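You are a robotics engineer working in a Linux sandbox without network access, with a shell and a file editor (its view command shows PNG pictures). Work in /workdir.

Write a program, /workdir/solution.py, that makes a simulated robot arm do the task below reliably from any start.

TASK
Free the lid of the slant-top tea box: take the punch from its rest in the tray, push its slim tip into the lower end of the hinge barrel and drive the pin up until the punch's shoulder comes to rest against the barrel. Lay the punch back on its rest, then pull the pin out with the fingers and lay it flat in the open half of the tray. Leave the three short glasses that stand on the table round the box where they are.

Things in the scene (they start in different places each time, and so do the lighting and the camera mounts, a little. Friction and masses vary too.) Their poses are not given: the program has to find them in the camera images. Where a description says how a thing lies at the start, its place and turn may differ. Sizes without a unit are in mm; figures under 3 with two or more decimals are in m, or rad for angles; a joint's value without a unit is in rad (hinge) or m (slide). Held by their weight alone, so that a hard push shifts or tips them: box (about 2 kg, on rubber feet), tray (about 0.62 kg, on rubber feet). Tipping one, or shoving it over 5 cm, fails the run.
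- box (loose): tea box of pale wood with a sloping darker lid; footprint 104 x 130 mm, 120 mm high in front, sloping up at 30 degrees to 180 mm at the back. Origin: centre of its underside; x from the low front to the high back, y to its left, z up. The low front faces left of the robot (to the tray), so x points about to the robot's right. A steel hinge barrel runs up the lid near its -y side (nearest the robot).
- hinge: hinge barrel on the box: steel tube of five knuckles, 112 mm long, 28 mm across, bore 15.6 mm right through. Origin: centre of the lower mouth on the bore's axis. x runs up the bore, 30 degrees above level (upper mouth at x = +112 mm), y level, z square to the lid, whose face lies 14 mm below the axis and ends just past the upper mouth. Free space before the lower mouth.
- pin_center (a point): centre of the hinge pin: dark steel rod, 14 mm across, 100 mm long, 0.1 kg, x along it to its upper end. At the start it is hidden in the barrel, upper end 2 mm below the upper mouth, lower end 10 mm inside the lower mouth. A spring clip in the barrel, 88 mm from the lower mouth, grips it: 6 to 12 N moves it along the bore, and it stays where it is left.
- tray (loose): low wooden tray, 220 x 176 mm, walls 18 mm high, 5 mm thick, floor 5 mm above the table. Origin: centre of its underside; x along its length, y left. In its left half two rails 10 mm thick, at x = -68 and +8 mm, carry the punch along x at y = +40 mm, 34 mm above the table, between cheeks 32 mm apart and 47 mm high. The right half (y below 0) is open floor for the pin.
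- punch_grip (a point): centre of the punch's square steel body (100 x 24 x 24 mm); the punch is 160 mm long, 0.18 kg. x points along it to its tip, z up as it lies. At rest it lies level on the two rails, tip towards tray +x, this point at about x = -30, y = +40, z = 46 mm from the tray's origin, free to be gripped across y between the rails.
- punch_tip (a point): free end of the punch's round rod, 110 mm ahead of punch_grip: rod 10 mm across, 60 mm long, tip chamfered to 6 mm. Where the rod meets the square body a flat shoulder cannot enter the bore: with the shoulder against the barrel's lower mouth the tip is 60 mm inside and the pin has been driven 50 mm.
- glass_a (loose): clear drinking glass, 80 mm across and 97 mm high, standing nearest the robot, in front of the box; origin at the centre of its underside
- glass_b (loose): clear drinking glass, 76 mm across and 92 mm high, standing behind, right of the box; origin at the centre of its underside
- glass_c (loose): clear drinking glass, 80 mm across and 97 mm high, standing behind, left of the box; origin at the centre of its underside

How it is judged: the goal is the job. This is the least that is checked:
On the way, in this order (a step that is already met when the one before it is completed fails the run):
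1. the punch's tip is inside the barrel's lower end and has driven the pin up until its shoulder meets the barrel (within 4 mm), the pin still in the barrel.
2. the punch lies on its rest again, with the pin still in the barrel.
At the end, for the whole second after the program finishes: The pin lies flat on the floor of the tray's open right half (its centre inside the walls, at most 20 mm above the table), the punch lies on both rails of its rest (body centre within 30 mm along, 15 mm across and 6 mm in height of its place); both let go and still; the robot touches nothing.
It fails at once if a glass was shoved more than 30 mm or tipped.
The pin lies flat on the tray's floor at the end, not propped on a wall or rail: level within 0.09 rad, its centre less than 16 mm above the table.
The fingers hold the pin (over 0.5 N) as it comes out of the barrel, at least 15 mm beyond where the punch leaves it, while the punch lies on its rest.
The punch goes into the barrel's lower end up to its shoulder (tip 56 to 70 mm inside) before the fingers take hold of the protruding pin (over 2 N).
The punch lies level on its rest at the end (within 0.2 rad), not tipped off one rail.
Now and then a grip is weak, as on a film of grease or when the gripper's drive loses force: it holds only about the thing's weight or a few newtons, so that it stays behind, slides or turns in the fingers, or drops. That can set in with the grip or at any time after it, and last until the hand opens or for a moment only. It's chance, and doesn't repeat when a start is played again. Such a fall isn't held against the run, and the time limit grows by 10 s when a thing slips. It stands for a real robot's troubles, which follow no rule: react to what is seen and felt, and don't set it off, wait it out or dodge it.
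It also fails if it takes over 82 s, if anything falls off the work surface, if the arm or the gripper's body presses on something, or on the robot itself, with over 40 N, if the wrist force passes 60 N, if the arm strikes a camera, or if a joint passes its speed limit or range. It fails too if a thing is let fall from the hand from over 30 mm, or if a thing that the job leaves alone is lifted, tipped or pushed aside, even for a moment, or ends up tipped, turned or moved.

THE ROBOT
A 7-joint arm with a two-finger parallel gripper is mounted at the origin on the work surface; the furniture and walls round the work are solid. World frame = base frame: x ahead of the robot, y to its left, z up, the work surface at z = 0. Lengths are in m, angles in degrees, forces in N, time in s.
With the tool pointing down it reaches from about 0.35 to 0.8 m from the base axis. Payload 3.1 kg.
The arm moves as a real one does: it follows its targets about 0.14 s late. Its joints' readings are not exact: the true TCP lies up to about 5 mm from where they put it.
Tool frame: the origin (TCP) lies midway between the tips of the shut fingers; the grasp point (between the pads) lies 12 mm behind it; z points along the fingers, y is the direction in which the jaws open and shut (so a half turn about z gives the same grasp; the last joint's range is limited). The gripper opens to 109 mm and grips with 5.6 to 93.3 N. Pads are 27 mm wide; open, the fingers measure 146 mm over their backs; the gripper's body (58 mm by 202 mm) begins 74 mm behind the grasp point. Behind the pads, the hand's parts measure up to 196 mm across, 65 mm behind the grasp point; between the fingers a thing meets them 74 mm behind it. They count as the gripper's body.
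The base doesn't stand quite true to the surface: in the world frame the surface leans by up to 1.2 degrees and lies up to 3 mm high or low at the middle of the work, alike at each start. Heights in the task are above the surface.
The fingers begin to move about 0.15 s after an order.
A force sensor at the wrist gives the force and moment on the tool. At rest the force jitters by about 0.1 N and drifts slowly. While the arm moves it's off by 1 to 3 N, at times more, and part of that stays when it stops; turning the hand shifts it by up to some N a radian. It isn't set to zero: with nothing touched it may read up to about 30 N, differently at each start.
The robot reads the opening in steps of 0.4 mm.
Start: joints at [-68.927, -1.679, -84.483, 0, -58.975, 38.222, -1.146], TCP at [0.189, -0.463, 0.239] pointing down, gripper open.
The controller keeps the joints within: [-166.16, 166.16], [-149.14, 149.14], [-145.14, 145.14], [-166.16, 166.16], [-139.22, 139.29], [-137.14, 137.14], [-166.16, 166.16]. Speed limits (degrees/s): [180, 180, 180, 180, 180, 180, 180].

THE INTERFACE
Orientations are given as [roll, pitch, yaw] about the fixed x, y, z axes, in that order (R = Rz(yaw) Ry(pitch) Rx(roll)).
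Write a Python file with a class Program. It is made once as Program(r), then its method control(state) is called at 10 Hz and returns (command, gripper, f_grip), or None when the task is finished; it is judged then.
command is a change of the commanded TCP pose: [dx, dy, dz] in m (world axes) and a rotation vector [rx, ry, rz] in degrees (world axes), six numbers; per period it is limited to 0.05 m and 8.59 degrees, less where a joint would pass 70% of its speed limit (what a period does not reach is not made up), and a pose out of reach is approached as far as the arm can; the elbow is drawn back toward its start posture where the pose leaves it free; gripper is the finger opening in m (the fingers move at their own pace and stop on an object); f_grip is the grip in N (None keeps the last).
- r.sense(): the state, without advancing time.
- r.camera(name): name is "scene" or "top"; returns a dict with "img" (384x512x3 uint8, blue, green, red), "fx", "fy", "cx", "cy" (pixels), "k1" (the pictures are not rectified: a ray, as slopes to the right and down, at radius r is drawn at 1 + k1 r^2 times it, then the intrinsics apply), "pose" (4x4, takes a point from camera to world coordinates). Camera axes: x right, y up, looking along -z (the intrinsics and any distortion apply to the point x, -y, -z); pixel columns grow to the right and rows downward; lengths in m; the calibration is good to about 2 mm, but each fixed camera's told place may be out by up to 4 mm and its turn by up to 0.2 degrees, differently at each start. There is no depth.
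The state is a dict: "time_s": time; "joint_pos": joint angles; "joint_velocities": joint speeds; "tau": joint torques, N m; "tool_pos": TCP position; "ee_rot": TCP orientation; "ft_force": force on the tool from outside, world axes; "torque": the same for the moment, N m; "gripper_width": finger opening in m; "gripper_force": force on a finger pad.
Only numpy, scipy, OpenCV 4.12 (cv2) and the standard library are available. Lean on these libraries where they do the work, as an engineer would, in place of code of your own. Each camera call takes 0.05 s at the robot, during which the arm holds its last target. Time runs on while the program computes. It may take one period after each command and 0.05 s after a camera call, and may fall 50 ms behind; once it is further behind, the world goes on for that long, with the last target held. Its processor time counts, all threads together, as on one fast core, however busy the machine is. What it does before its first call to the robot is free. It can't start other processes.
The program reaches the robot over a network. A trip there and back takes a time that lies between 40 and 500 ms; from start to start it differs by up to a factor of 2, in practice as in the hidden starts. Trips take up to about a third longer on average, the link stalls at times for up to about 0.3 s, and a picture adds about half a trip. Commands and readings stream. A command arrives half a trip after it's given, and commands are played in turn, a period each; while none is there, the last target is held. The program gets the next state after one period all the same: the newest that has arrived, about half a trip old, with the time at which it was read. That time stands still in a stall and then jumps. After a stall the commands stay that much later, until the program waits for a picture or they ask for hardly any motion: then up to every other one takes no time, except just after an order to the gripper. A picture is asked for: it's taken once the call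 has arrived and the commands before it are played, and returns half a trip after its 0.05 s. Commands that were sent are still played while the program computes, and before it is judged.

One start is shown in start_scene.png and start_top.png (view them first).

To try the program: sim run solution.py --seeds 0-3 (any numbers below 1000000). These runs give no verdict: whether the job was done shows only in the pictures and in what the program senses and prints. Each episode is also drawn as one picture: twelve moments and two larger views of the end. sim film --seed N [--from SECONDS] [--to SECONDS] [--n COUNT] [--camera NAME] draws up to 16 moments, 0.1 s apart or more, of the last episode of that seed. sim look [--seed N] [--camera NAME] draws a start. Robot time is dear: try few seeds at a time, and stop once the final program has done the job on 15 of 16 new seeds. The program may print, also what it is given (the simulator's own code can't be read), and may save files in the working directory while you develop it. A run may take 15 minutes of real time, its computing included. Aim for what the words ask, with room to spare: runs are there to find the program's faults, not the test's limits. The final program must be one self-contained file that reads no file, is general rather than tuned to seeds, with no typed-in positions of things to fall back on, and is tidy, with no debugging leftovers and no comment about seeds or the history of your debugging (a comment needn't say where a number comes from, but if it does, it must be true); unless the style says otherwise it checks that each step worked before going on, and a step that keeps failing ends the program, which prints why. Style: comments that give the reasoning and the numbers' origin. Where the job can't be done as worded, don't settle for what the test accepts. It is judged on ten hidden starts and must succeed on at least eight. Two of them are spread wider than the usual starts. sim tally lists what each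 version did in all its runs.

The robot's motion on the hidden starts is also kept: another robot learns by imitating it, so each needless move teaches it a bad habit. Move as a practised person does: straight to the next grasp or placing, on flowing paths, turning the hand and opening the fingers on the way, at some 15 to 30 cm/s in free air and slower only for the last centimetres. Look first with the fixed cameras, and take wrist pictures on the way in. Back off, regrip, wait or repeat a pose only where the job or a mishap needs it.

```bash
cd /workdir; ls -la; sim --help; nproc; python3 --version
```

View /workdir/start_scene.png

View /workdir/start_top.png

```text
total 620
drwxr-xr-x  3 agent agent   4096 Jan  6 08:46 .
drwxr-xr-x 23 root  root    4096 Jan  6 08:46 ..
drwxr-xr-x  2 agent agent   4096 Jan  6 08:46 pics
-rw-r--r--  1 agent agent 343653 Jan  1  1970 start_scene.png
-rw-r--r--  1 agent agent 275043 Jan  1  1970 start_top.png
usage: sim [-h] {run,look,film,tally} ...

positional arguments:
  {run,look,film,tally}

options:
  -h, --help            show this help message and exit
4
Python 3.13.15
```

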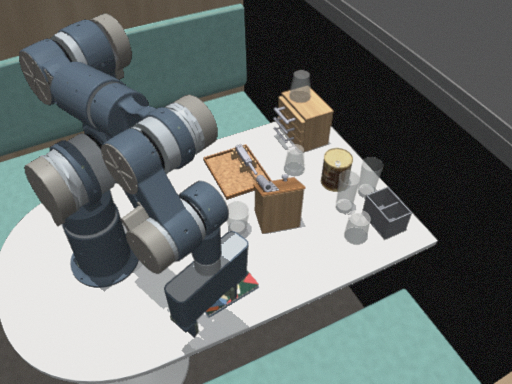

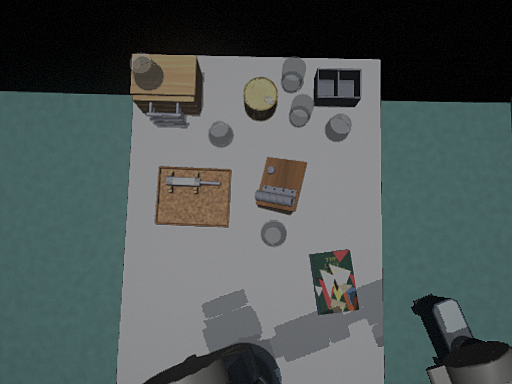

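```bash
cd /workdir; for c in run look film tally; do sim $c --help; done; ls pics; which sim; python3 -c "import scipy, cv2, numpy; print(scipy.__version__, cv2.__version__, numpy.__version__)"; python3 -c "import matplotlib; print('mpl')"; sim tally
```

```bash
cd /workdir; python3 -c "
import cv2
a=cv2.imread('start_top.png'); b=cv2.imread('start_scene.png')
print(a.shape)
A=cv2.resize(a[130:260,140:330],None,fx=6,fy=6,interpolation=cv2.INTER_CUBIC)
B=cv2.resize(b[125:255,185:375],None,fx=6,fy=6,interpolation=cv2.INTER_CUBIC)
import numpy as np
cv2.imwrite('z.png',np.vstack([A,B]))"
```

View /workdir/z.png

```text
usage: sim run [-h] [--seeds SEEDS] [--film] program

positional arguments:
  program

options:
  -h, --help     show this help message and exit
  --seeds SEEDS
  --film
usage: sim look [-h] [--seed SEED] [--camera CAMERA]

options:
  -h, --help       show this help message and exit
  --seed SEED
  --camera CAMERA
usage: sim film [-h] [--seed SEED] [--from START] [--to STOP] [--n N]
                [--camera CAMERA]

options:
  -h, --help       show this help message and exit
  --seed SEED
  --from START
  --to STOP
  --n N
  --camera CAMERA
usage: sim tally [-h] [program]

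positional arguments:
  program

options:
  -h, --help  show this help message and exit
/bin/sim
1.16.1 4.12.0 2.3.5
no runs yet
Traceback (most recent call last):
  File "<string>", line 1, in <module>
    import matplotlib; print('mpl')
    ^^^^^^^^^^^^^^^^^
ModuleNotFoundError: No module named 'matplotlib'
```

```text
(384, 512, 3)
```

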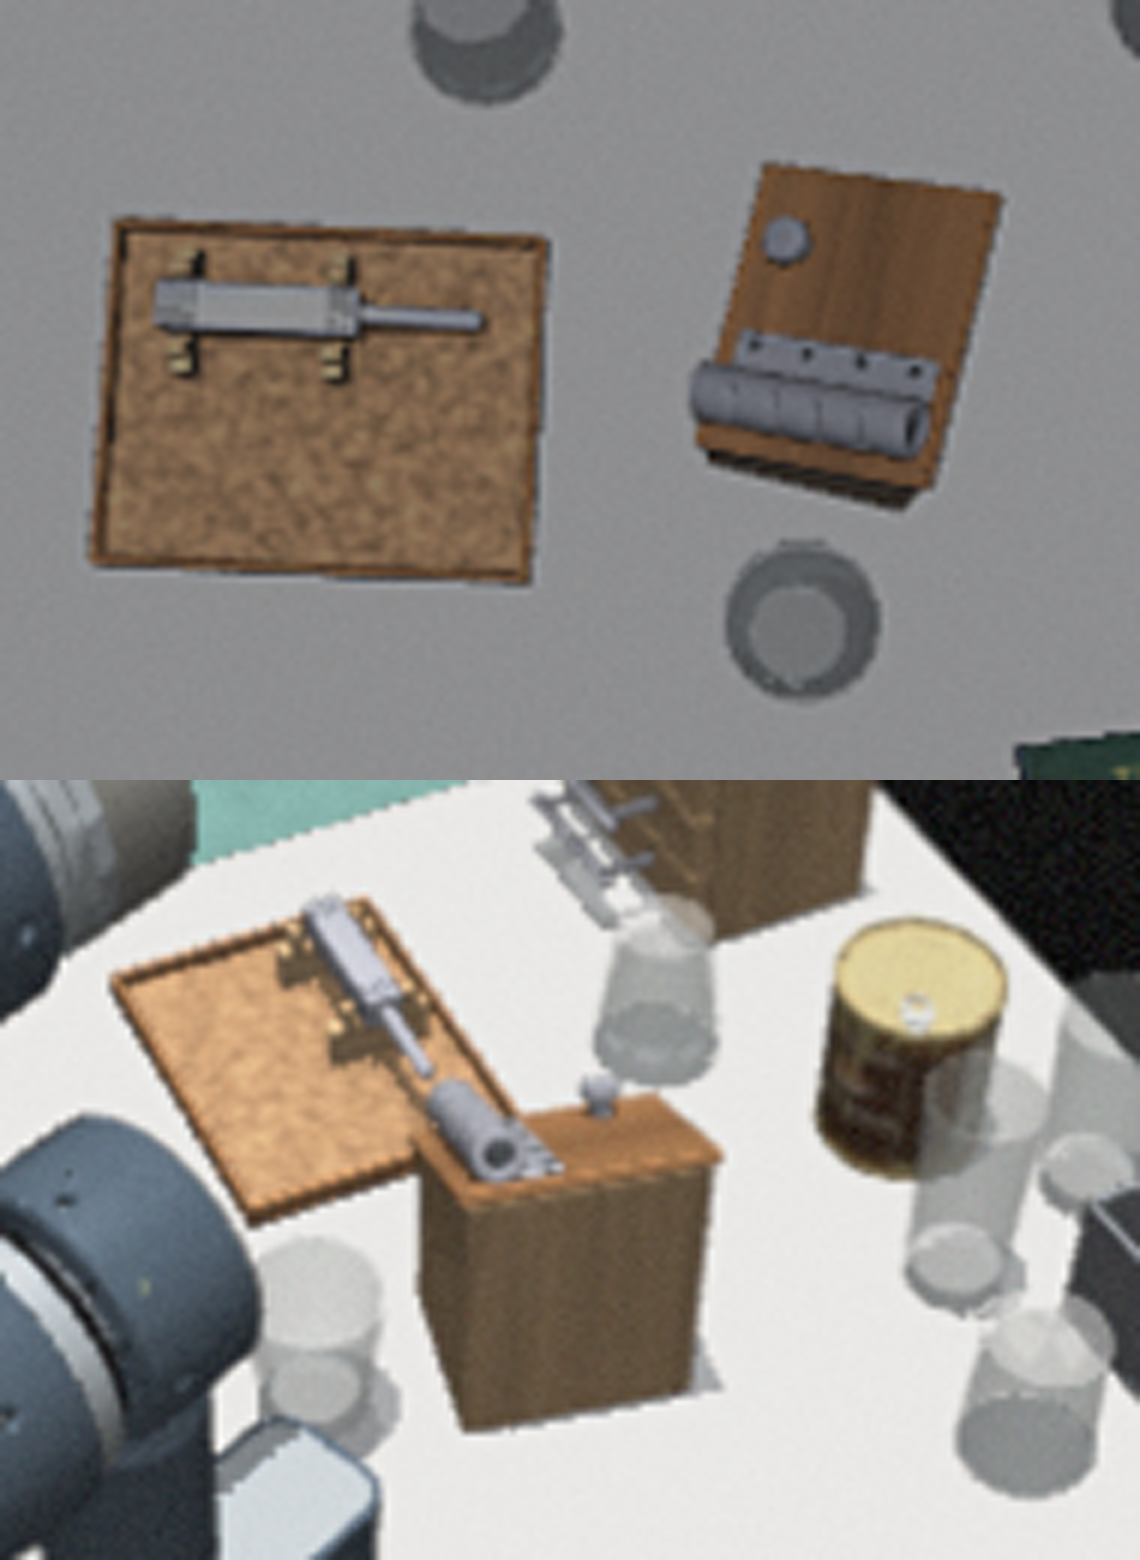

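```bash
mkdir -p /workdir/data; cd /workdir; cat > cap.py <<'E'
import pickle, time, numpy as np, os
class Program:
    def __init__(s, r):
        s.r=r
    def control(s, st):
        d={'st':st}
        for n in ('top','scene'):
            d[n]=s.r.camera(n); print(n, s.r.sense()['time_s'])
        d['top2']=s.r.camera('top')
        k=len([f for f in os.listdir('/workdir/data') if f.startswith('cap')])
        key='%.4f'%d['top']['pose'][0,3]
        pickle.dump(d,open('/workdir/data/cap_%s.pkl'%key,'wb'))
        print(key); print(st)
        for n in ('top','scene'): print({k:v for k,v in d[n].items() if k!='img'})
        return None
E
time sim run cap.py --seeds 0-2; ls data pics
```

```text
seed 0: ran (1.67 s)
  peaks (forces smoothed over 0.04 s; joint_speed as a share of its limit): {'wrist_N': 0.65, 'joint_speed': 0.0}
  printed:
    top 0.1
    scene 0.2083
    0.3683
    {'time_s': 0.0, 'joint_pos': array([-6.89204884e+01, -1.26181663e+00, -8.51579290e+01,  8.49407794e-02,
           -5.91005731e+01,  3.82197220e+01, -1.14510240e+00]), 'joint_velocities': array([-0.14302357, -0.37568713,  0.19755252, -0.04287244,  0.22933681,
            0.18130003,  0.0492681 ]), 'tau': array([-6.83858767e-01, -4.86345854e+01,  4.93482423e+01, -2.84356504e+00,
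            3.57692366e+00, -3.24968149e-03,  7.10332628e-03]), 'tool_pos': array([ 0.18726164, -0.45601871,  0.22877581]), 'ee_rot': array([179.89122589,  -1.21446832, 112.2356953 ]), 'ft_force': array([  3.34861802,   6.44808278, -10.80130627]), 'torque': array([ 0.21850804, -0.22304662, -0.06741513]), 'gripper_force': 0.0, 'gripper_width': 0.10944000000000001}
    {'fx': 475.342967977604, 'fy': 475.342967977604, 'cx': 256.15034793056765, 'cy': 187.22059381695948, 'k1': 0.04558813615993186, 'pose': array([[ 0.00407587,  0.99056041, -0.13701625,  0.36826775],
           [-0.99998752,  0.00364178, -0.00341876, -0.02138977],
           [-0.0028875 ,  0.13702847,  0.9905629 ,  1.42205074],
           [ 0.        ,  0.        ,  0.        ,  1.        ]])}
    {'fx': 498.01511914553424, 'fy': 498.01511914553424, 'cx': 258.29939974255296, 'cy': 186.6837494326269, 'k1': -0.13605879040253196, 'pose': array([[ 0.88343402,  0.33788102, -0.324624  ,  0.00504357],
           [-0.46836824,  0.61721094, -0.63220396, -1.05104986],
           [-0.01324823,  0.71055406,  0.70351789,  1.23930791],
           [ 0.        ,  0.        ,  0.        ,  1.        ]])}
seed 1: ran (1.77 s)
  peaks (forces smoothed over 0.04 s; joint_speed as a share of its limit): {'wrist_N': 0.65, 'joint_speed': 0.0}
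  printed:
    top 0.1167
    scene 0.2833
    0.3706
    {'time_s': 0.0, 'joint_pos': array([-6.89199906e+01, -1.26136041e+00, -8.51586233e+01,  8.44452675e-02,
           -5.91004325e+01,  3.82210387e+01, -1.14608635e+00]), 'joint_velocities': array([-0.11562191, -0.30609673,  0.55506037,  0.11923443,  0.25285858,
            0.03906403,  0.10295294]), 'tau': array([-6.82837502e-01, -4.86269862e+01,  4.93518955e+01, -2.83451906e+00,
            3.58369292e+00, -3.31061503e-04,  6.98434346e-03]), 'tool_pos': array([ 0.18725676, -0.4560058 ,  0.22876625]), 'ee_rot': array([179.89165093,  -1.21680248, 112.23711686]), 'ft_force': array([ 0.96355235, -6.13856188, -2.7850313 ]), 'torque': array([-0.0714315 , -0.01766346, -0.00312989]), 'gripper_force': 0.0, 'gripper_width': 0.10944000000000001}
    {'fx': 475.342967977604, 'fy': 475.342967977604, 'cx': 256.15034793056765, 'cy': 187.22059381695948, 'k1': 0.04558813615993186, 'pose': array([[-1.93462107e-02,  9.93473415e-01, -1.12411288e-01,
             3.70556003e-01],
           [-9.99812586e-01, -1.91427306e-02,  2.88930924e-03,
            -3.28206808e-02],
           [ 7.18592918e-04,  1.12446117e-01,  9.93657564e-01,
             1.41912739e+00],
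           [ 0.00000000e+00,  0.00000000e+00,  0.00000000e+00,
             1.00000000e+00]])}
    {'fx': 498.01511914553424, 'fy': 498.01511914553424, 'cx': 258.29939974255296, 'cy': 186.6837494326269, 'k1': -0.13605879040253196, 'pose': array([[ 0.88611045,  0.31993654, -0.33533398,  0.02028689],
           [-0.46341168,  0.62347696, -0.62970318, -1.03327303],
           [ 0.00760795,  0.71338425,  0.70073178,  1.24418402],
           [ 0.        ,  0.        ,  0.        ,  1.        ]])}
seed 2: ran (1.78 s)
  peaks (forces smoothed over 0.04 s; joint_speed as a share of its limit): {'wrist_N': 0.65, 'joint_speed': 0.0}
  printed:
    top 0.2083
    scene 0.3333
    0.3547
    {'time_s': 0.0, 'joint_pos': array([-6.89193206e+01, -1.26134337e+00, -8.51583031e+01,  8.48943576e-02,
           -5.91009741e+01,  3.82214381e+01, -1.14575459e+00]), 'joint_velocities': array([ 0.16117233, -0.23133228,  0.46503829, -0.17948218,  0.22972648,
           -0.05654858,  0.0450292 ]), 'tau': array([-6.83995860e-01, -4.86339614e+01,  4.93405379e+01, -2.84364793e+00,
            3.57900554e+00, -2.73393552e-03, -1.11639530e-03]), 'tool_pos': array([ 0.18726393, -0.45599783,  0.22876821]), 'ee_rot': array([179.89119869,  -1.21743181, 112.23751396]), 'ft_force': array([-0.25025988, -2.34623138, -9.26710478]), 'torque': array([-0.01878519,  0.13959782, -0.03622078]), 'gripper_force': 0.0, 'gripper_width': 0.10944000000000001}
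    {'fx': 475.342967977604, 'fy': 475.342967977604, 'cx': 256.15034793056765, 'cy': 187.22059381695948, 'k1': 0.04558813615993186, 'pose': array([[-0.02883944,  0.99076756, -0.1324686 ,  0.35472404],
           [-0.99952079, -0.0300743 , -0.00733019, -0.03952228],
           [-0.01124641,  0.13219372,  0.9911601 ,  1.44552143],
           [ 0.        ,  0.        ,  0.        ,  1.        ]])}
    {'fx': 498.01511914553424, 'fy': 498.01511914553424, 'cx': 258.29939974255296, 'cy': 186.6837494326269, 'k1': -0.13605879040253196, 'pose': array([[ 8.90836369e-01,  3.11948909e-01, -3.30300532e-01,
             8.80096175e-04],
           [-4.54120002e-01,  6.33192288e-01, -6.26771530e-01,
            -1.05301437e+00],
           [ 1.36230546e-02,  7.08346952e-01,  7.05732958e-01,
             1.24981912e+00],
           [ 0.00000000e+00,  0.00000000e+00,  0.00000000e+00,
             1.00000000e+00]])}
3 run
data:
cap_0.3547.pkl
cap_0.3683.pkl
cap_0.3706.pkl

pics:

real	0m24.963s
user	0m0.057s
sys	0m0.013s
```

```bash
cd /workdir; sim look --seed 1; sim look --seed 1 --camera top; ls -la pics . ; sim film --seed 1 --n 2 --camera foo
```

```bash
cd /workdir; cat > cap.py <<'E'
import pickle, time, numpy as np, os
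class Program:
    def __init__(s, r):
        s.r=r
    def control(s, st):
        d={'st':st}
        for n in ('top','scene'):
            d[n]=s.r.camera(n)
        key='%.4f'%d['top']['pose'][0,3]
        pickle.dump(d,open('/workdir/data/cap_%s.pkl'%key,'wb'))
        print(key)
        return None
E
sim run cap.py --seeds 3-15 > cap.log; grep -A3 '^seed' cap.log | grep -E '^seed|^    0' | paste - -
```

```text
picture: /workdir/pics/look_1.png
picture: /workdir/pics/look_2.png
.:
total 2104
drwxr-xr-x  4 agent agent    4096 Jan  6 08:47 .
drwxr-xr-x 23 root  root     4096 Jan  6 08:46 ..
-rw-r--r--  1 agent agent     586 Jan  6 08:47 cap.py
drwxr-xr-x  2 agent agent    4096 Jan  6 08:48 data
drwxr-xr-x  2 agent agent    4096 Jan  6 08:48 pics
-rw-r--r--  1 agent agent  343653 Jan  1  1970 start_scene.png
-rw-r--r--  1 agent agent  275043 Jan  1  1970 start_top.png
-rw-r--r--  1 agent agent 1509397 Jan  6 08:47 z.png

pics:
total 612
drwxr-xr-x 2 agent agent   4096 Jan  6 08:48 .
drwxr-xr-x 4 agent agent   4096 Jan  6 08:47 ..
-rw-r--r-- 1 agent agent 341722 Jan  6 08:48 look_1.png
-rw-r--r-- 1 agent agent 273129 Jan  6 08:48 look_2.png
refused: cameras: scene, top
```

```text
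seed 3: ran (1.58 s)	    0.3703
seed 4: ran (1.54 s)	    0.3724
seed 5: ran (1.81 s)	    0.3458
seed 6: ran (1.59 s)	    0.3544
seed 7: ran (1.62 s)	    0.3724
seed 8: ran (1.54 s)	    0.3448
seed 9: ran (1.58 s)	    0.3422
seed 10: ran (1.56 s)	    0.3582
seed 11: ran (1.53 s)	    0.3482
seed 12: ran (1.59 s)	    0.3514
seed 13: ran (1.57 s)	    0.3698
seed 14: ran (1.56 s)	    0.3462
seed 15: ran (1.53 s)	    0.3486
```

```bash
cd /workdir; cat > mont.py <<'E'
import pickle,glob,cv2,numpy as np
fs=sorted(glob.glob('data/cap_*.pkl'))
T=[];S=[]
for f in fs:
    d=pickle.load(open(f,'rb'))
    T.append(cv2.resize(d['top']['img'][60:300,110:400],None,fx=1.6,fy=1.6,interpolation=cv2.INTER_CUBIC))
    S.append(cv2.resize(d['scene']['img'][70:310,150:440],None,fx=1.6,fy=1.6,interpolation=cv2.INTER_CUBIC))
for n,L in(('t',T),('s',S)):
    while len(L)%4: L.append(L[0]*0)
    cv2.imwrite('m_%s.png'%n,np.vstack([np.hstack(L[i:i+4]) for i in range(0,len(L),4)]))
E
python3 mont.py
```

View /workdir/m_t.png

View /workdir/m_s.png

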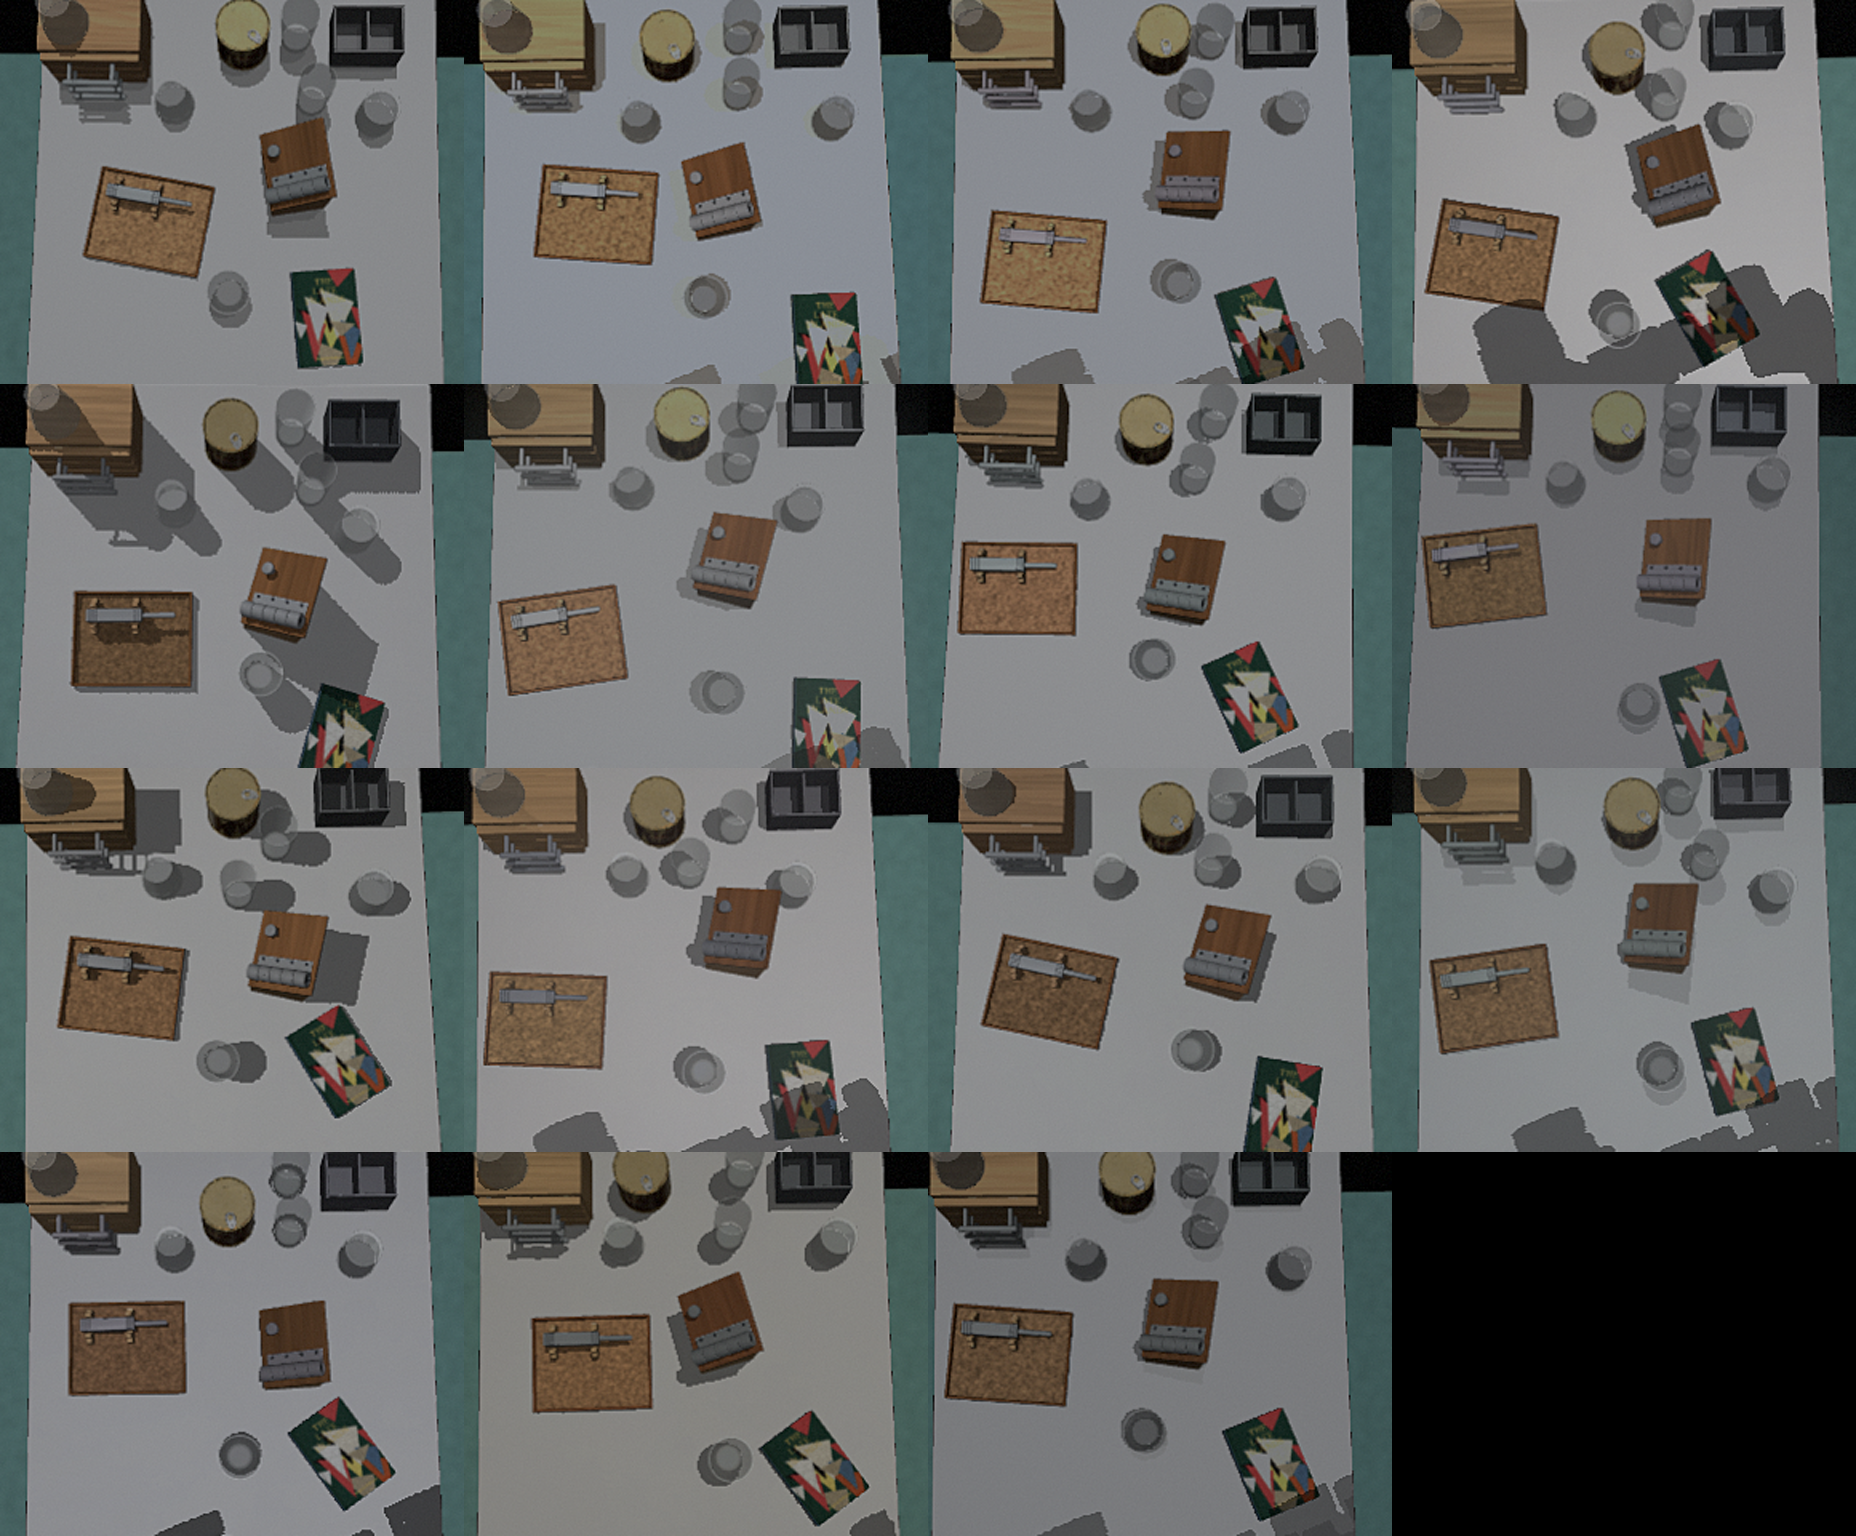

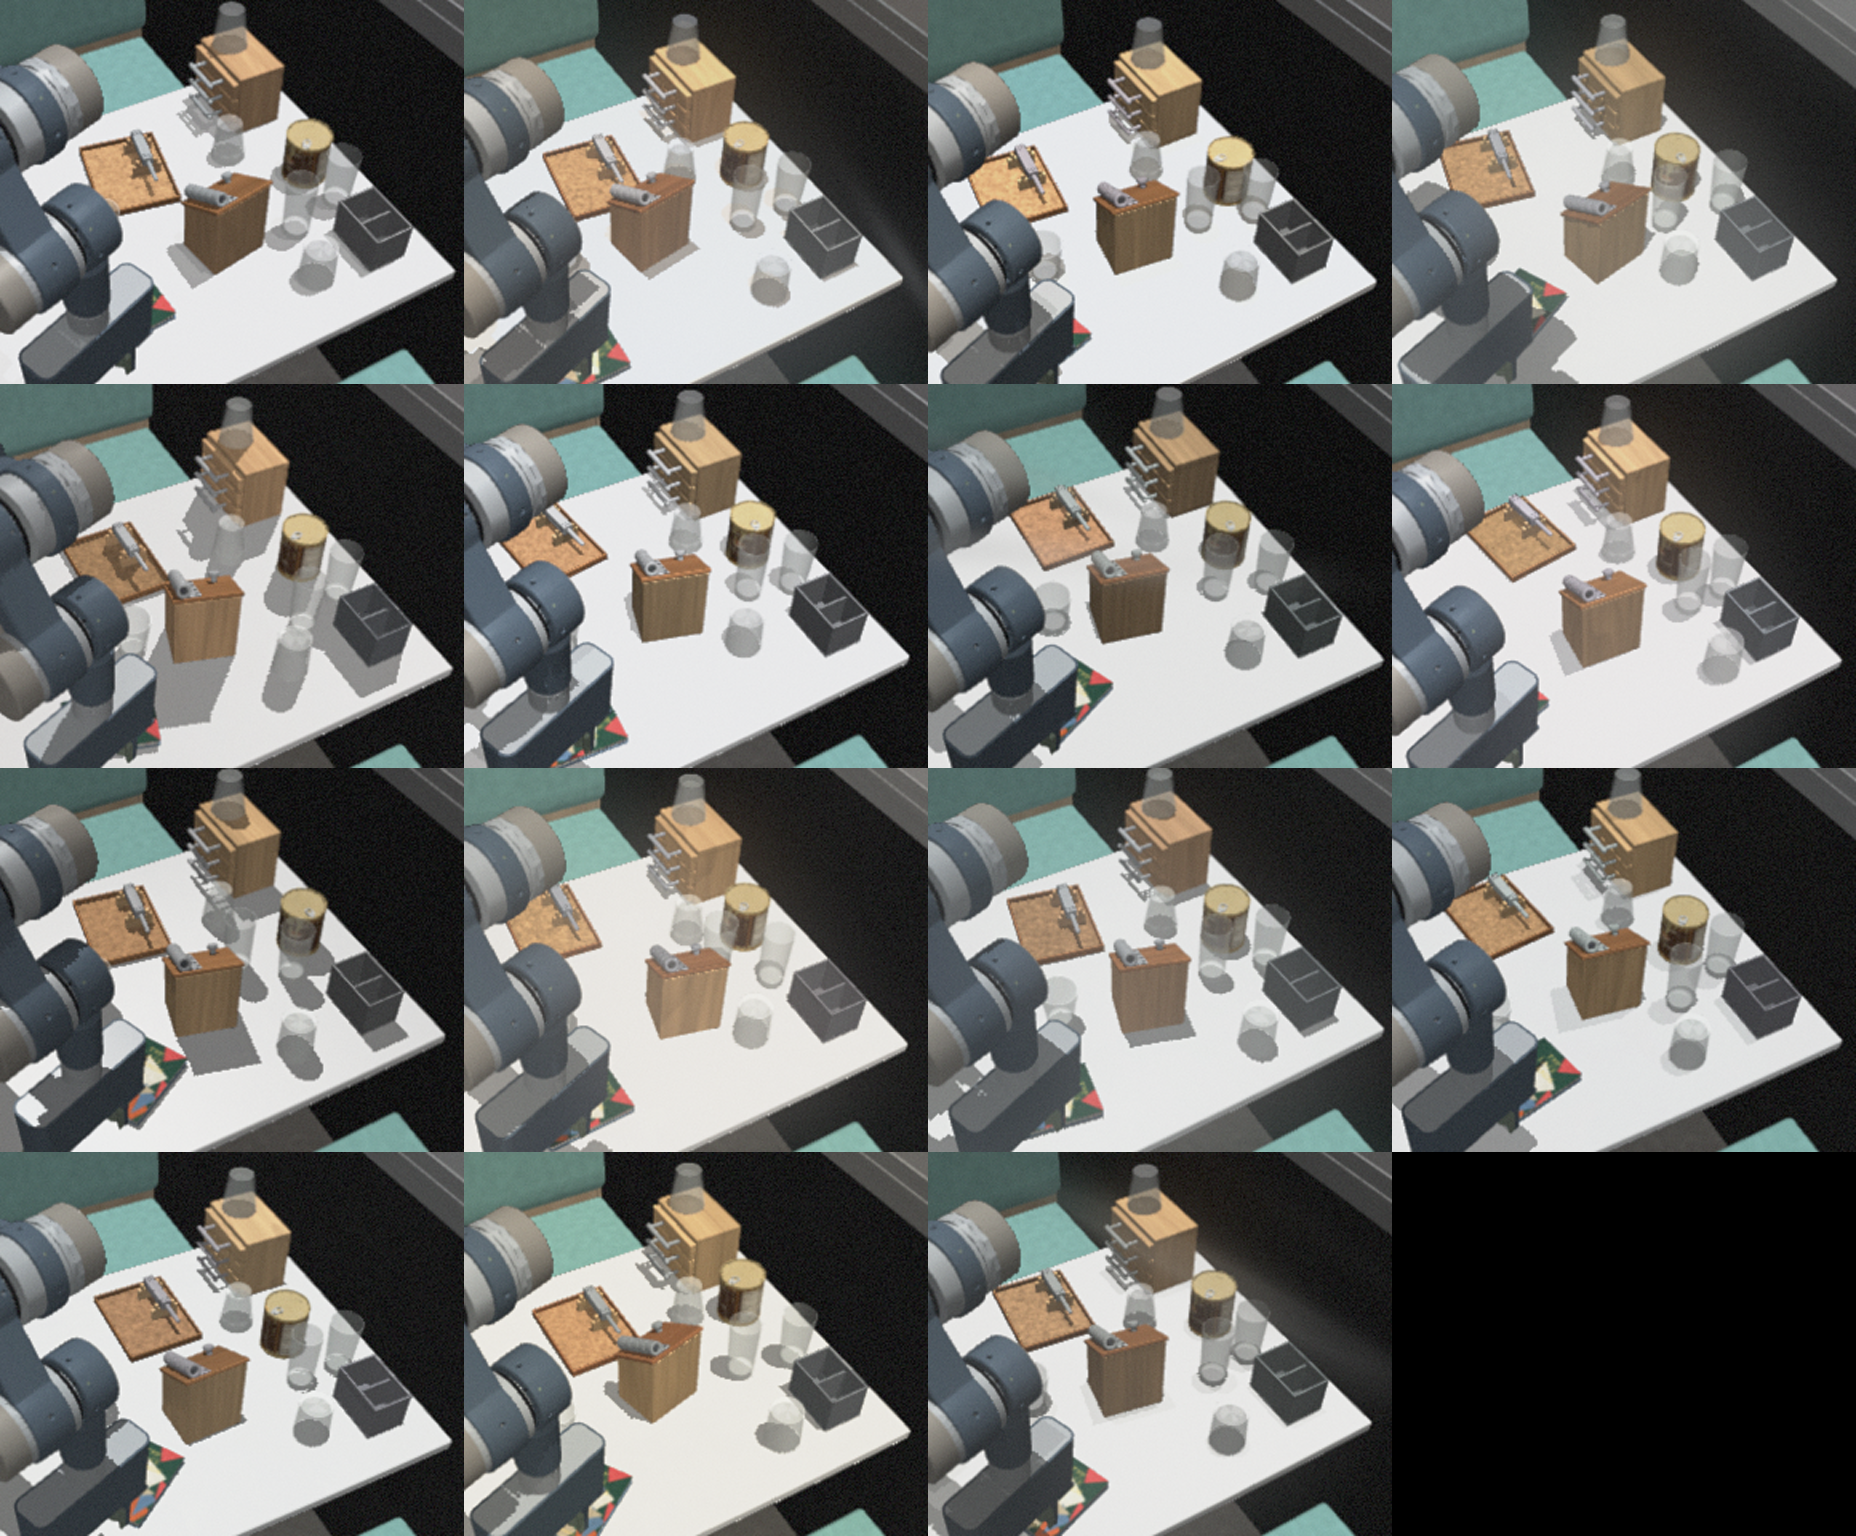

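```bash
cd /workdir; cat > zoom.py <<'E'
import pickle,glob,cv2,numpy as np,sys
fs=sorted(glob.glob('data/cap_*.pkl'))
def proj(c,P):
    T=np.linalg.inv(c['pose']); p=P@T[:3,:3].T+T[:3,3]
    x=p[...,0]/-p[...,2]; y=p[...,1]/p[...,2]; k=1+c['k1']*(x*x+y*y)
    return np.stack([c['fx']*x*k+c['cx'],c['fy']*y*k+c['cy']],-1)
rows=[]
for i,(t,s) in {3:((290,170),(277,205)),4:((287,190),(277,210)),13:((270,168),(272,208))}.items():
    d=pickle.load(open(fs[i],'rb'))
    r=[]
    for n,(u,v) in(('top',t),('scene',s)):
        r.append(cv2.resize(d[n]['img'][v-40:v+40,u-40:u+40],None,fx=8,fy=8,interpolation=cv2.INTER_CUBIC))
    rows.append(np.vstack(r))
cv2.imwrite('z.png',np.hstack(rows))
E
python3 zoom.py
```

View /workdir/z.png

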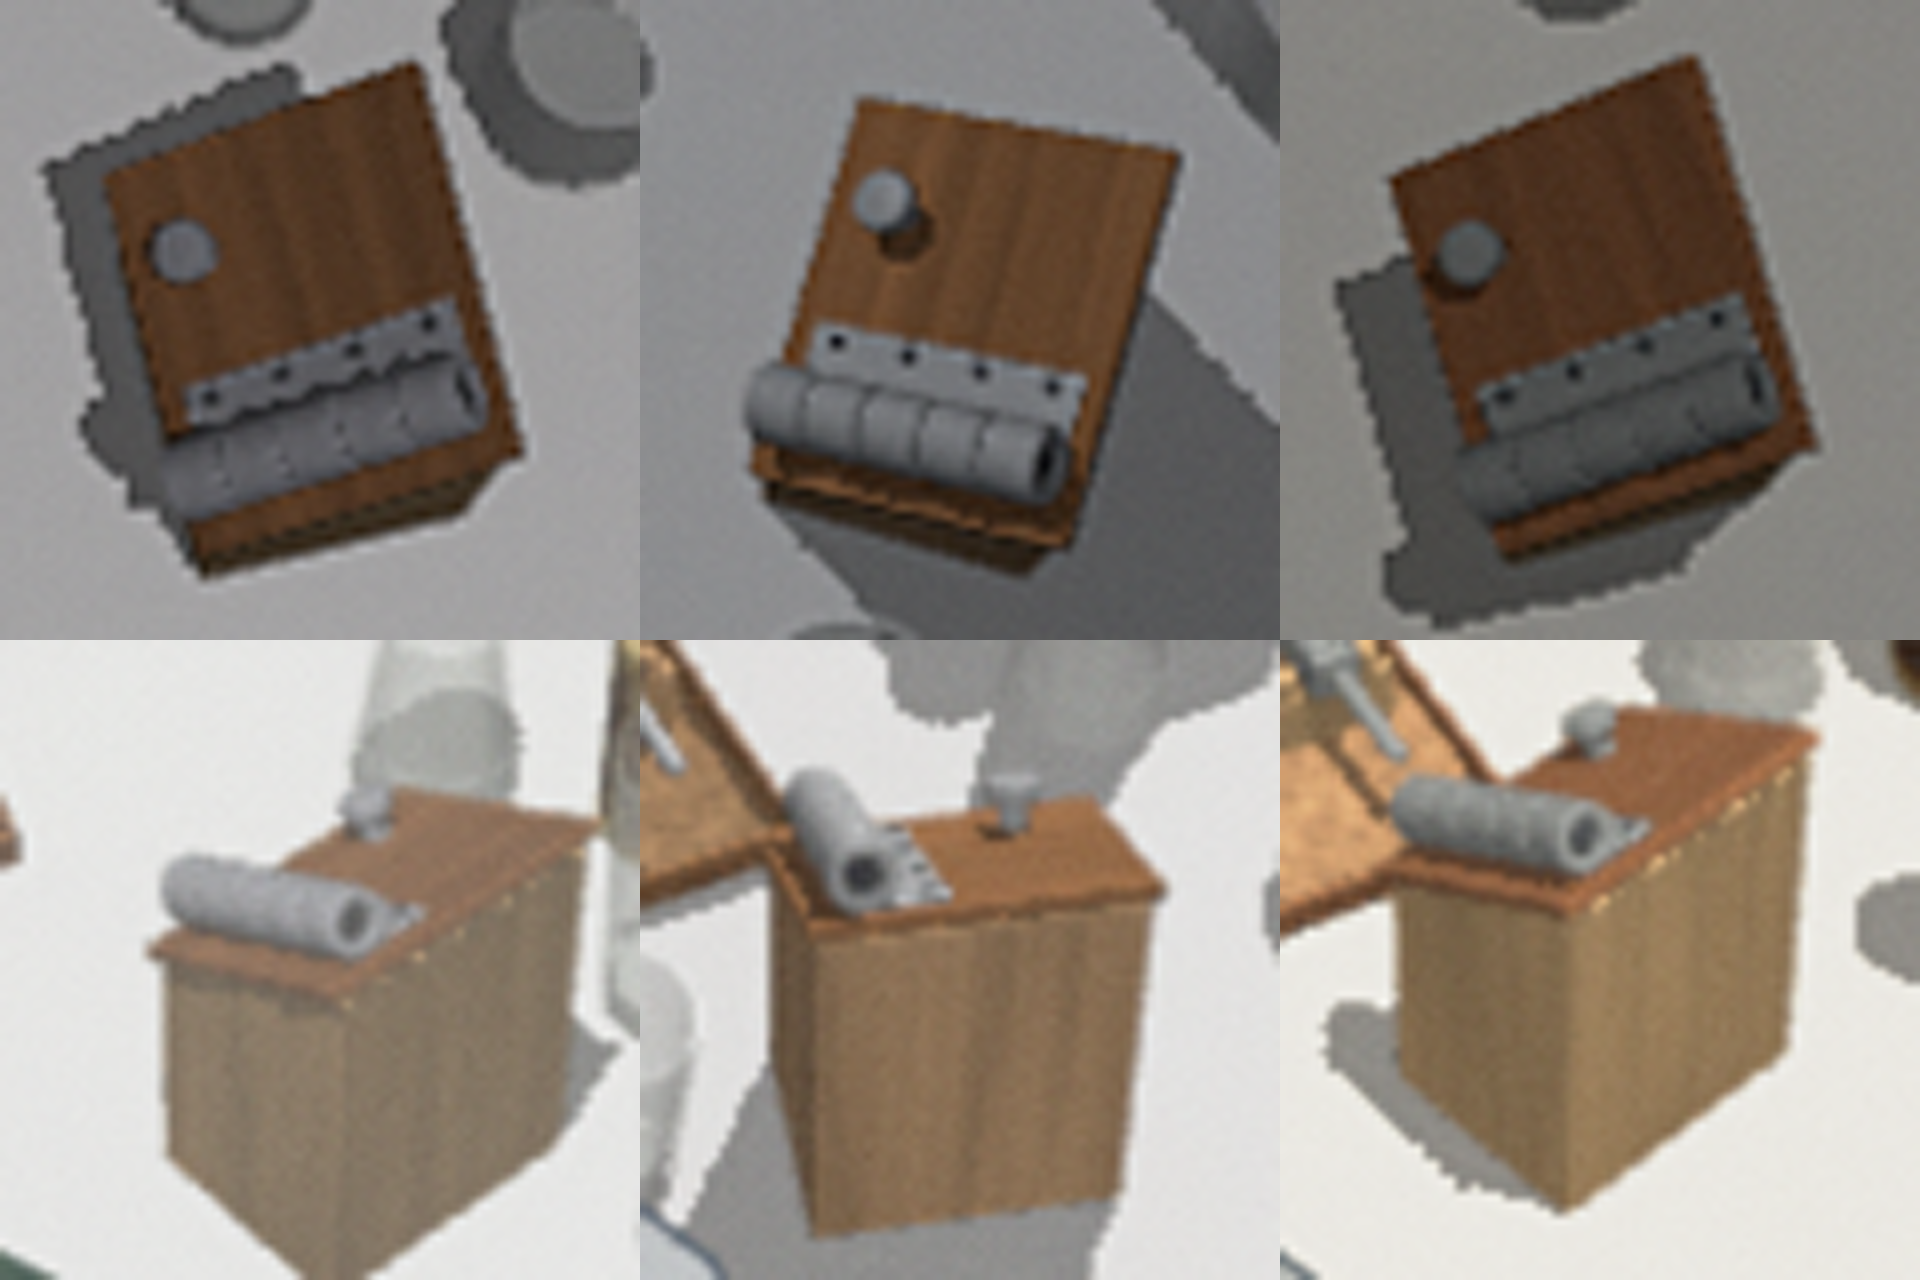

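```bash
cd /workdir; cat > vis.py <<'E'
import numpy as np, cv2
from scipy.spatial import ConvexHull
from scipy.spatial.transform import Rotation as Rot
from scipy.ndimage import map_coordinates
from scipy.optimize import least_squares
MM=1e-3
def pose(p=(0,0,0), rv=(0,0,0)):
    T=np.eye(4); T[:3,:3]=cv2.Rodrigues(np.array(rv,float))[0]; T[:3,3]=p; return T
def apply(T,P): return P@T[:3,:3].T+T[:3,3]
inv=np.linalg.inv
class Part:
    def __init__(s,verts,mat,T=np.eye(4),edges=True):
        s.v=apply(T,np.array(verts,float)*MM); s.mat=mat; s.edges=edges
        s.eq=np.unique(ConvexHull(s.v).equations.round(7),axis=0)
    def hit(s,o,d):
        den=d@s.eq[:,:3].T; num=-(s.eq[:,:3]@o+s.eq[:,3])
        t=num/np.where(np.abs(den)<1e-12,1e-12,den)
        a=np.where(den<0,t,-np.inf).max(1); b=np.where(den>=0,t,np.inf).min(1)
        return np.where(a<b,a,np.inf)
def block(x,y,z): return [(a,b,c) for a in x for b in y for c in z]
def rod(x,r,n=16):
    a=np.arange(n)*2*np.pi/n
    return [(xx,rr*np.cos(t),rr*np.sin(t)) for xx,rr in zip(x,np.broadcast_to(r,len(x))) for t in a]
class View:
    def __init__(s,c):
        s.img=c['img'].astype(np.float32); s.told=np.array(c['pose']); s.T=s.told
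        s.f=np.array([c['fx'],c['fy']]); s.c=np.array([c['cx'],c['cy']]); s.k1=c['k1']
        uv=s.project(np.stack(np.meshgrid(np.linspace(.3,.75,25),np.linspace(-.3,.3,25),[0]),-1).reshape(-1,3)).round().astype(int)
        px=s.img[uv[:,1].clip(0,383),uv[:,0].clip(0,511)]
        s.white=np.median(px[:,2]/(px[:,0]+1e-3))
        s.wood=s.img[...,2]-s.white*s.img[...,0]
    def project(s,P,T=None):
        T=s.T if T is None else T
        p=(P-T[:3,3])@T[:3,:3]
        xy=p[...,:2]/p[...,2:]*[-1,1]
        return xy*(1+s.k1*(xy**2).sum(-1,keepdims=True))*s.f+s.c
    def rays(s,uv):
        q=(uv-s.c)/s.f; xy=q
        for _ in range(4): xy=q/(1+s.k1*(xy**2).sum(-1,keepdims=True))
        d=np.concatenate([xy*[1,-1],-np.ones_like(xy[...,:1])],-1)@s.T[:3,:3].T
        return d/np.linalg.norm(d,axis=-1,keepdims=True)
    def on_plane(s,uv,z):
        d=s.rays(uv); return s.T[:3,3]+d*((z-s.T[2,3])/d[...,2:])
def first_hit(view,uv,bodies):
    d=view.rays(uv); t=[np.full(len(uv),9.)]; ids=[None]
    for parts,T in bodies:
        o=apply(inv(T),view.T[:3,3]); dl=d@T[:3,:3]
        for p in parts: t.append(p.hit(o,dl)); ids.append(p)
    t=np.array(t); k=t.argmin(0)
    return np.array(ids,object)[k], np.array([p.mat if p else 'none' for p in ids])[k]
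def outline(view,part,T,step=3.0):
    uv=view.project(apply(T,part.v))
    idx=cv2.convexHull(uv.astype(np.float32),returnPoints=False)[:,0]
    a,b=idx,np.roll(idx,-1)
    L=np.linalg.norm(uv[b]-uv[a],axis=1); cum=np.r_[0,np.cumsum(L)]
    n=max(int(cum[-1]/step),4); sN=(np.arange(n)+.5)*cum[-1]/n
    k=np.searchsorted(cum,sN)-1; w=((sN-cum[k])/L[k])[:,None]
    P=part.v[a[k]]*(1-w)+part.v[b[k]]*w
    t=(uv[b]-uv[a])[k]/L[k,None]; nrm=t[:,::-1]*[1,-1]
    q=view.project(apply(T,P))
    nrm*=np.sign(((q-uv.mean(0))*nrm).sum(1))[:,None]
    return P,q,nrm,(a[k],b[k],w)
def profiles(img,q,n,reach,half=1.5):
    s=np.arange(-reach-1,reach+1.01,.25); a=np.linspace(-half,half,4)
    pts=q[:,None,None]+s[None,:,None,None]*n[:,None,None]+a[None,None,:,None]*(n[:,::-1]*[1,-1])[:,None,None]
    m=pts.reshape(len(q),-1,2).astype(np.float32)
    v=cv2.remap(img,m,None,cv2.INTER_LINEAR,borderMode=cv2.BORDER_REPLICATE).reshape(len(q),len(s),len(a),-1).mean(2)
    return s[4:-4],(v[:,8:]-v[:,:-8])/2
def peak(s,g,reach):
    k=(g*np.exp(-.5*(s/reach)**2)).argmax(1); r=np.arange(len(g))
    for _ in range(4):
        nb=np.clip(k[:,None]+[-1,0,1],0,len(s)-1); k=nb[r,g[r[:,None],nb].argmax(1)]
    ok=(k>0)&(k<len(s)-1); k=k.clip(1,len(s)-2)
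    a,b,c=g[r,k-1],g[r,k],g[r,k+1]
    off=s[k]+.25*np.clip(.5*(a-c)/np.minimum(a-2*b+c,-1e-6),-1,1)
    return off,np.where(ok,b,0)
def wood_edges(view,bodies,i,reach,step=3.0):
    parts,T=bodies[i]; out=[]
    for j,p in enumerate(parts):
        if not p.edges: continue
        P,q,n,info=outline(view,p,T,step)
        ids,m=first_hit(view,np.vstack([q-.3*n,q-1.2*n,q+.3*n,q+1.5*n]),bodies)
        ids=ids.reshape(4,-1); w=(m=='wood').reshape(4,-1)
        ok=(ids[0]==p)&(w[0]==w[1])&(w[2]==w[3])&(w[0]!=w[2])
        if not ok.any(): continue
        s,g=profiles(view.wood,q[ok],n[ok],reach)
        off,st=peak(s,g[...,0]*(-1 if p.mat=='wood' else 1),reach)
        out.append(dict(j=j,P=P[ok],q=q[ok]+off[:,None]*n[ok],n=n[ok],st=st,off=off,info=[x[ok] for x in info]))
    return out
def draw(view,bodies,box,z=8,gain=1.0):
    u0,v0,u1,v1=box
    im=cv2.resize(np.clip(view.img[v0:v1,u0:u1]*gain,0,255).astype(np.uint8),None,fx=z,fy=z,interpolation=cv2.INTER_CUBIC)
    for parts,T in bodies:
        for p in parts:
            P,q,n,_=outline(view,p,T,1.0)
            ok=first_hit(view,q-.2*n,bodies)[0]==p
            for a in q[ok]: cv2.circle(im,tuple(np.round((a-[u0,v0]+.5)*z-.5).astype(int)),1,(0,255,0) if p.mat=='wood' else (0,0,255),-1)
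    return im
E
cat > cal.py <<'E'
from vis import *
import pickle,glob
G0=dict(hx=-62,hy=-42,hz=131, lx0=0,lx1=124,ly0=-68,ly1=68,lt=6, bx=52,by=65, fx0=12,fx1=108,fy=33,R=14, tx=110,ty=88,th=18)
def hinge(g): return pose(np.array([g['hx'],g['hy'],g['hz']])*MM,(0,-np.pi/6,0))
def verts(g):
    H=hinge(g); mm=lambda T,v: apply(T,np.array(v,float)*MM)
    I=np.eye(4)
    return [mm(I,[(sx*g['bx'],sy*g['by'],z) for sx in(-1,1) for sy in(-1,1) for z in(0,146+30*sx)]),
      mm(H,block((g['lx0'],g['lx1']),(g['ly0']-g['hy'],g['ly1']-g['hy']),(-14-g['lt'],-14))),
      mm(H,rod((0,112),g['R'],24)),
      mm(H,block((g['fx0'],g['fx1']),(0,g['fy']),(-14,-12))),
      mm(H,block((6,34),(55,85),(-14,8)))]
def tverts(g): return [np.array(block((-g['tx'],g['tx']),(-g['ty'],g['ty']),(0,g['th'])))*MM]
def boxparts(g): return [Part(v/MM,m,edges=e) for v,m,e in zip(verts(g),['wood','wood','steel','steel','steel'],[1,1,1,1,0])]
def trayparts(g): return [Part(tverts(g)[0]/MM,'wood')]
PUNCH=[Part(block((-50,50),(-12,12),(-12,12)),'steel'),Part(rod((50,108,110),(5,5,3)),'steel')]
def blobs(v):
    m=(v.wood/(v.img[...,2]+10)>.25).astype(np.uint8)
    m=cv2.morphologyEx(m,cv2.MORPH_CLOSE,np.ones((3,3)))
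    out=[]
    for c in cv2.findContours(m,cv2.RETR_EXTERNAL,cv2.CHAIN_APPROX_NONE)[0]:
        if cv2.contourArea(c)<500: continue
        out.append(c[:,0].astype(float))
    return out
def rect(v,c,z):
    P=v.on_plane(c,z)[:,:2]; (x,y),(w,h),a=cv2.minAreaRect((P*1000).astype(np.float32))
    a=np.radians(a)
    while a>-np.pi/4: a-=np.pi/2; w,h=h,w
    return x/1000,y/1000,a,w,h
if __name__=='__main__':
  for f in sorted(glob.glob('data/cap_*.pkl')):
    d=pickle.load(open(f,'rb')); v=View(d['top'])
    print(f,v.white)
    for c in blobs(v): print('  ',np.round(rect(v,c,.018),3),np.round(rect(v,c,.15),3))
E
python3 cal.py | head -50
```

```text
data/cap_0.3422.pkl 0.9782537
   [  0.299  -0.186  -1.925 126.934  77.947] [  0.303  -0.172  -1.925 115.164  70.72 ]
   [ 5.20000e-01  1.48000e-01 -1.74500e+00  2.18905e+02  1.74869e+02] [ 5.04000e-01  1.30000e-01 -1.74500e+00  1.98607e+02  1.58654e+02]
   [ 6.28000e-01 -1.32000e-01 -1.41500e+00  1.26857e+02  1.71798e+02] [ 6.01000e-01 -1.23000e-01 -1.41500e+00  1.15094e+02  1.55868e+02]
   [ 8.90000e-01 -2.60000e-02 -1.55700e+00  1.03213e+02  1.43303e+02] [ 8.39000e-01 -2.70000e-02 -1.55700e+00  9.36420e+01  1.30015e+02]
   [  0.892   0.267  -1.545 219.987 200.329] [  0.841   0.239  -1.545 199.589 181.754]
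data/cap_0.3448.pkl 0.9199938
   [  0.26   -0.277  -1.535 104.901 102.223] [ 0.268 -0.254 -1.535 95.133 92.704]
   [ 5.43000e-01  1.52000e-01 -1.66700e+00  2.19430e+02  1.75291e+02] [ 5.25000e-01  1.35000e-01 -1.66700e+00  1.98998e+02  1.58969e+02]
   [ 5.81000e-01 -8.20000e-02 -1.40000e+00  1.24599e+02  1.65847e+02] [ 5.59000e-01 -7.70000e-02 -1.40000e+00  1.12997e+02  1.50404e+02]
   [ 8.70000e-01  1.30000e-02 -1.59700e+00  1.02696e+02  1.42047e+02] [ 8.2100e-01  9.0000e-03 -1.5970e+00  9.3134e+01  1.2882e+02]
   [  0.887   0.277  -1.592 248.217 200.082] [  0.836   0.248  -1.592 225.104 181.451]
data/cap_0.3458.pkl 0.9387691
   [  0.281  -0.225  -1.271 104.858 104.439] [ 0.287 -0.208 -1.271 95.163 94.783]
   [ 4.50000e-01  1.92000e-01 -1.67900e+00  2.17987e+02  1.74469e+02] [ 4.41000e-01  1.71000e-01 -1.67900e+00  1.97833e+02  1.58338e+02]
   [ 6.15000e-01 -9.30000e-02 -1.70400e+00  1.20766e+02  1.70382e+02] [ 5.90000e-01 -8.70000e-02 -1.70400e+00  1.09600e+02  1.54629e+02]
   [ 8.79000e-01 -3.90000e-02 -1.59100e+00  1.03435e+02  1.39694e+02] [ 8.29000e-01 -3.90000e-02 -1.59100e+00  9.38720e+01  1.26778e+02]
   [  0.884   0.266  -1.585 221.984 198.087] [  0.835   0.238  -1.585 201.46  179.772]
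data/cap_0.3462.pkl 0.9999938
   [  0.329  -0.183  -1.781 134.678  73.018] [  0.33   -0.17   -1.781 121.959  66.122]
   [  0.479   0.224  -1.742 219.088 175.11 ] [  0.466   0.199  -1.742 198.397 158.573]
   [ 6.19000e-01 -1.22000e-01 -1.35400e+00  1.27123e+02  1.69171e+02] [ 5.93000e-01 -1.14000e-01 -1.35400e+00  1.15118e+02  1.53195e+02]
   [ 8.50000e-01 -1.30000e-02 -1.59800e+00  1.04478e+02  1.40258e+02] [ 8.02000e-01 -1.50000e-02 -1.59800e+00  9.46110e+01  1.27012e+02]
   [  0.881   0.274  -1.577 224.68  192.217] [  0.831   0.245  -1.577 203.461 174.064]
data/cap_0.3482.pkl 0.97915983
   [  0.251  -0.206  -2.254 126.337  77.387] [  0.26   -0.19   -2.254 114.408  70.079]
   [ 4.72000e-01  1.61000e-01 -1.56200e+00  2.18449e+02  1.71063e+02] [ 4.60000e-01  1.42000e-01 -1.56200e+00  1.97821e+02  1.54911e+02]
   [ 5.60000e-01 -1.18000e-01 -1.85200e+00  1.19737e+02  1.67015e+02] [ 5.40000e-01 -1.10000e-01 -1.85200e+00  1.08431e+02  1.51244e+02]
   [ 8.65000e-01 -1.60000e-02 -1.56300e+00  1.01543e+02  1.37380e+02] [ 8.16000e-01 -1.80000e-02 -1.56300e+00  9.19540e+01  1.24408e+02]
   [  0.877   0.268  -1.472 228.926 209.011] [  0.827   0.239  -1.472 207.309 189.275]
data/cap_0.3486.pkl 0.9722154
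   [  0.456   0.231  -1.432 219.622 174.201] [  0.446   0.204  -1.432 198.862 157.735]
   [ 6.13000e-01 -9.00000e-02 -1.84400e+00  1.18318e+02  1.61884e+02] [ 5.88000e-01 -8.60000e-02 -1.84400e+00  1.07134e+02  1.46582e+02]
   [ 8.83000e-01  1.00000e-02 -1.57800e+00  1.01241e+02  1.05093e+02] [ 8.3200e-01  4.0000e-03 -1.5780e+00  9.1671e+01  9.5159e+01]
   [ 9.40000e-01  2.86000e-01 -1.54400e+00  2.52251e+02  3.08312e+02] [ 8.84000e-01  2.54000e-01 -1.54400e+00  2.28407e+02  2.79168e+02]
data/cap_0.3514.pkl 0.9790141
   [  0.546   0.238  -1.554 219.377 174.732] [  0.528   0.212  -1.554 199.13  158.606]
   [ 5.75000e-01 -7.90000e-02 -1.76800e+00  1.18560e+02  1.64856e+02] [ 5.55000e-01 -7.60000e-02 -1.76800e+00  1.07617e+02  1.49641e+02]
   [ 8.64000e-01  3.00000e-03 -1.54600e+00  1.00208e+02  1.35925e+02] [ 8.1700e-01 -1.0000e-03 -1.5460e+00  9.0959e+01  1.2338e+02]
   [  0.885   0.274  -1.592 238.946 191.128] [  0.836   0.245  -1.592 216.893 173.488]
data/cap_0.3544.pkl 0.97499186
   [  0.56    0.234  -1.428 219.543 175.601] [  0.541   0.207  -1.428 199.238 159.36 ]
   [ 5.99000e-01 -1.29000e-01 -1.64300e+00  1.21662e+02  1.65210e+02] [ 5.77000e-01 -1.22000e-01 -1.64300e+00  1.10409e+02  1.49930e+02]
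   [ 8.74000e-01 -1.40000e-02 -1.55000e+00  9.97160e+01  1.02992e+02] [ 8.2600e-01 -1.8000e-02 -1.5500e+00  9.0493e+01  9.3466e+01]
   [  0.883   0.268  -1.225 231.765 248.46 ] [  0.834   0.239  -1.225 210.329 225.48 ]
data/cap_0.3547.pkl 0.99999297
   [ 5.23000e-01  1.86000e-01 -1.71100e+00  2.19943e+02  1.74711e+02] [ 5.07000e-01  1.65000e-01 -1.71100e+00  1.99605e+02  1.58555e+02]
   [ 5.79000e-01 -1.32000e-01 -1.81500e+00  1.21228e+02  1.66251e+02] [ 5.58000e-01 -1.23000e-01 -1.81500e+00  1.10018e+02  1.50878e+02]
   [ 8.80000e-01 -3.70000e-02 -1.59600e+00  1.02996e+02  1.41973e+02] [ 8.31000e-01 -3.70000e-02 -1.59600e+00  9.34720e+01  1.28845e+02]
   [  0.893   0.272  -1.581 233.597 198.303] [  0.843   0.243  -1.581 211.997 179.966]
Exception ignored on flushing sys.stdout:
BrokenPipeError: [Errno 32] Broken pipe
```

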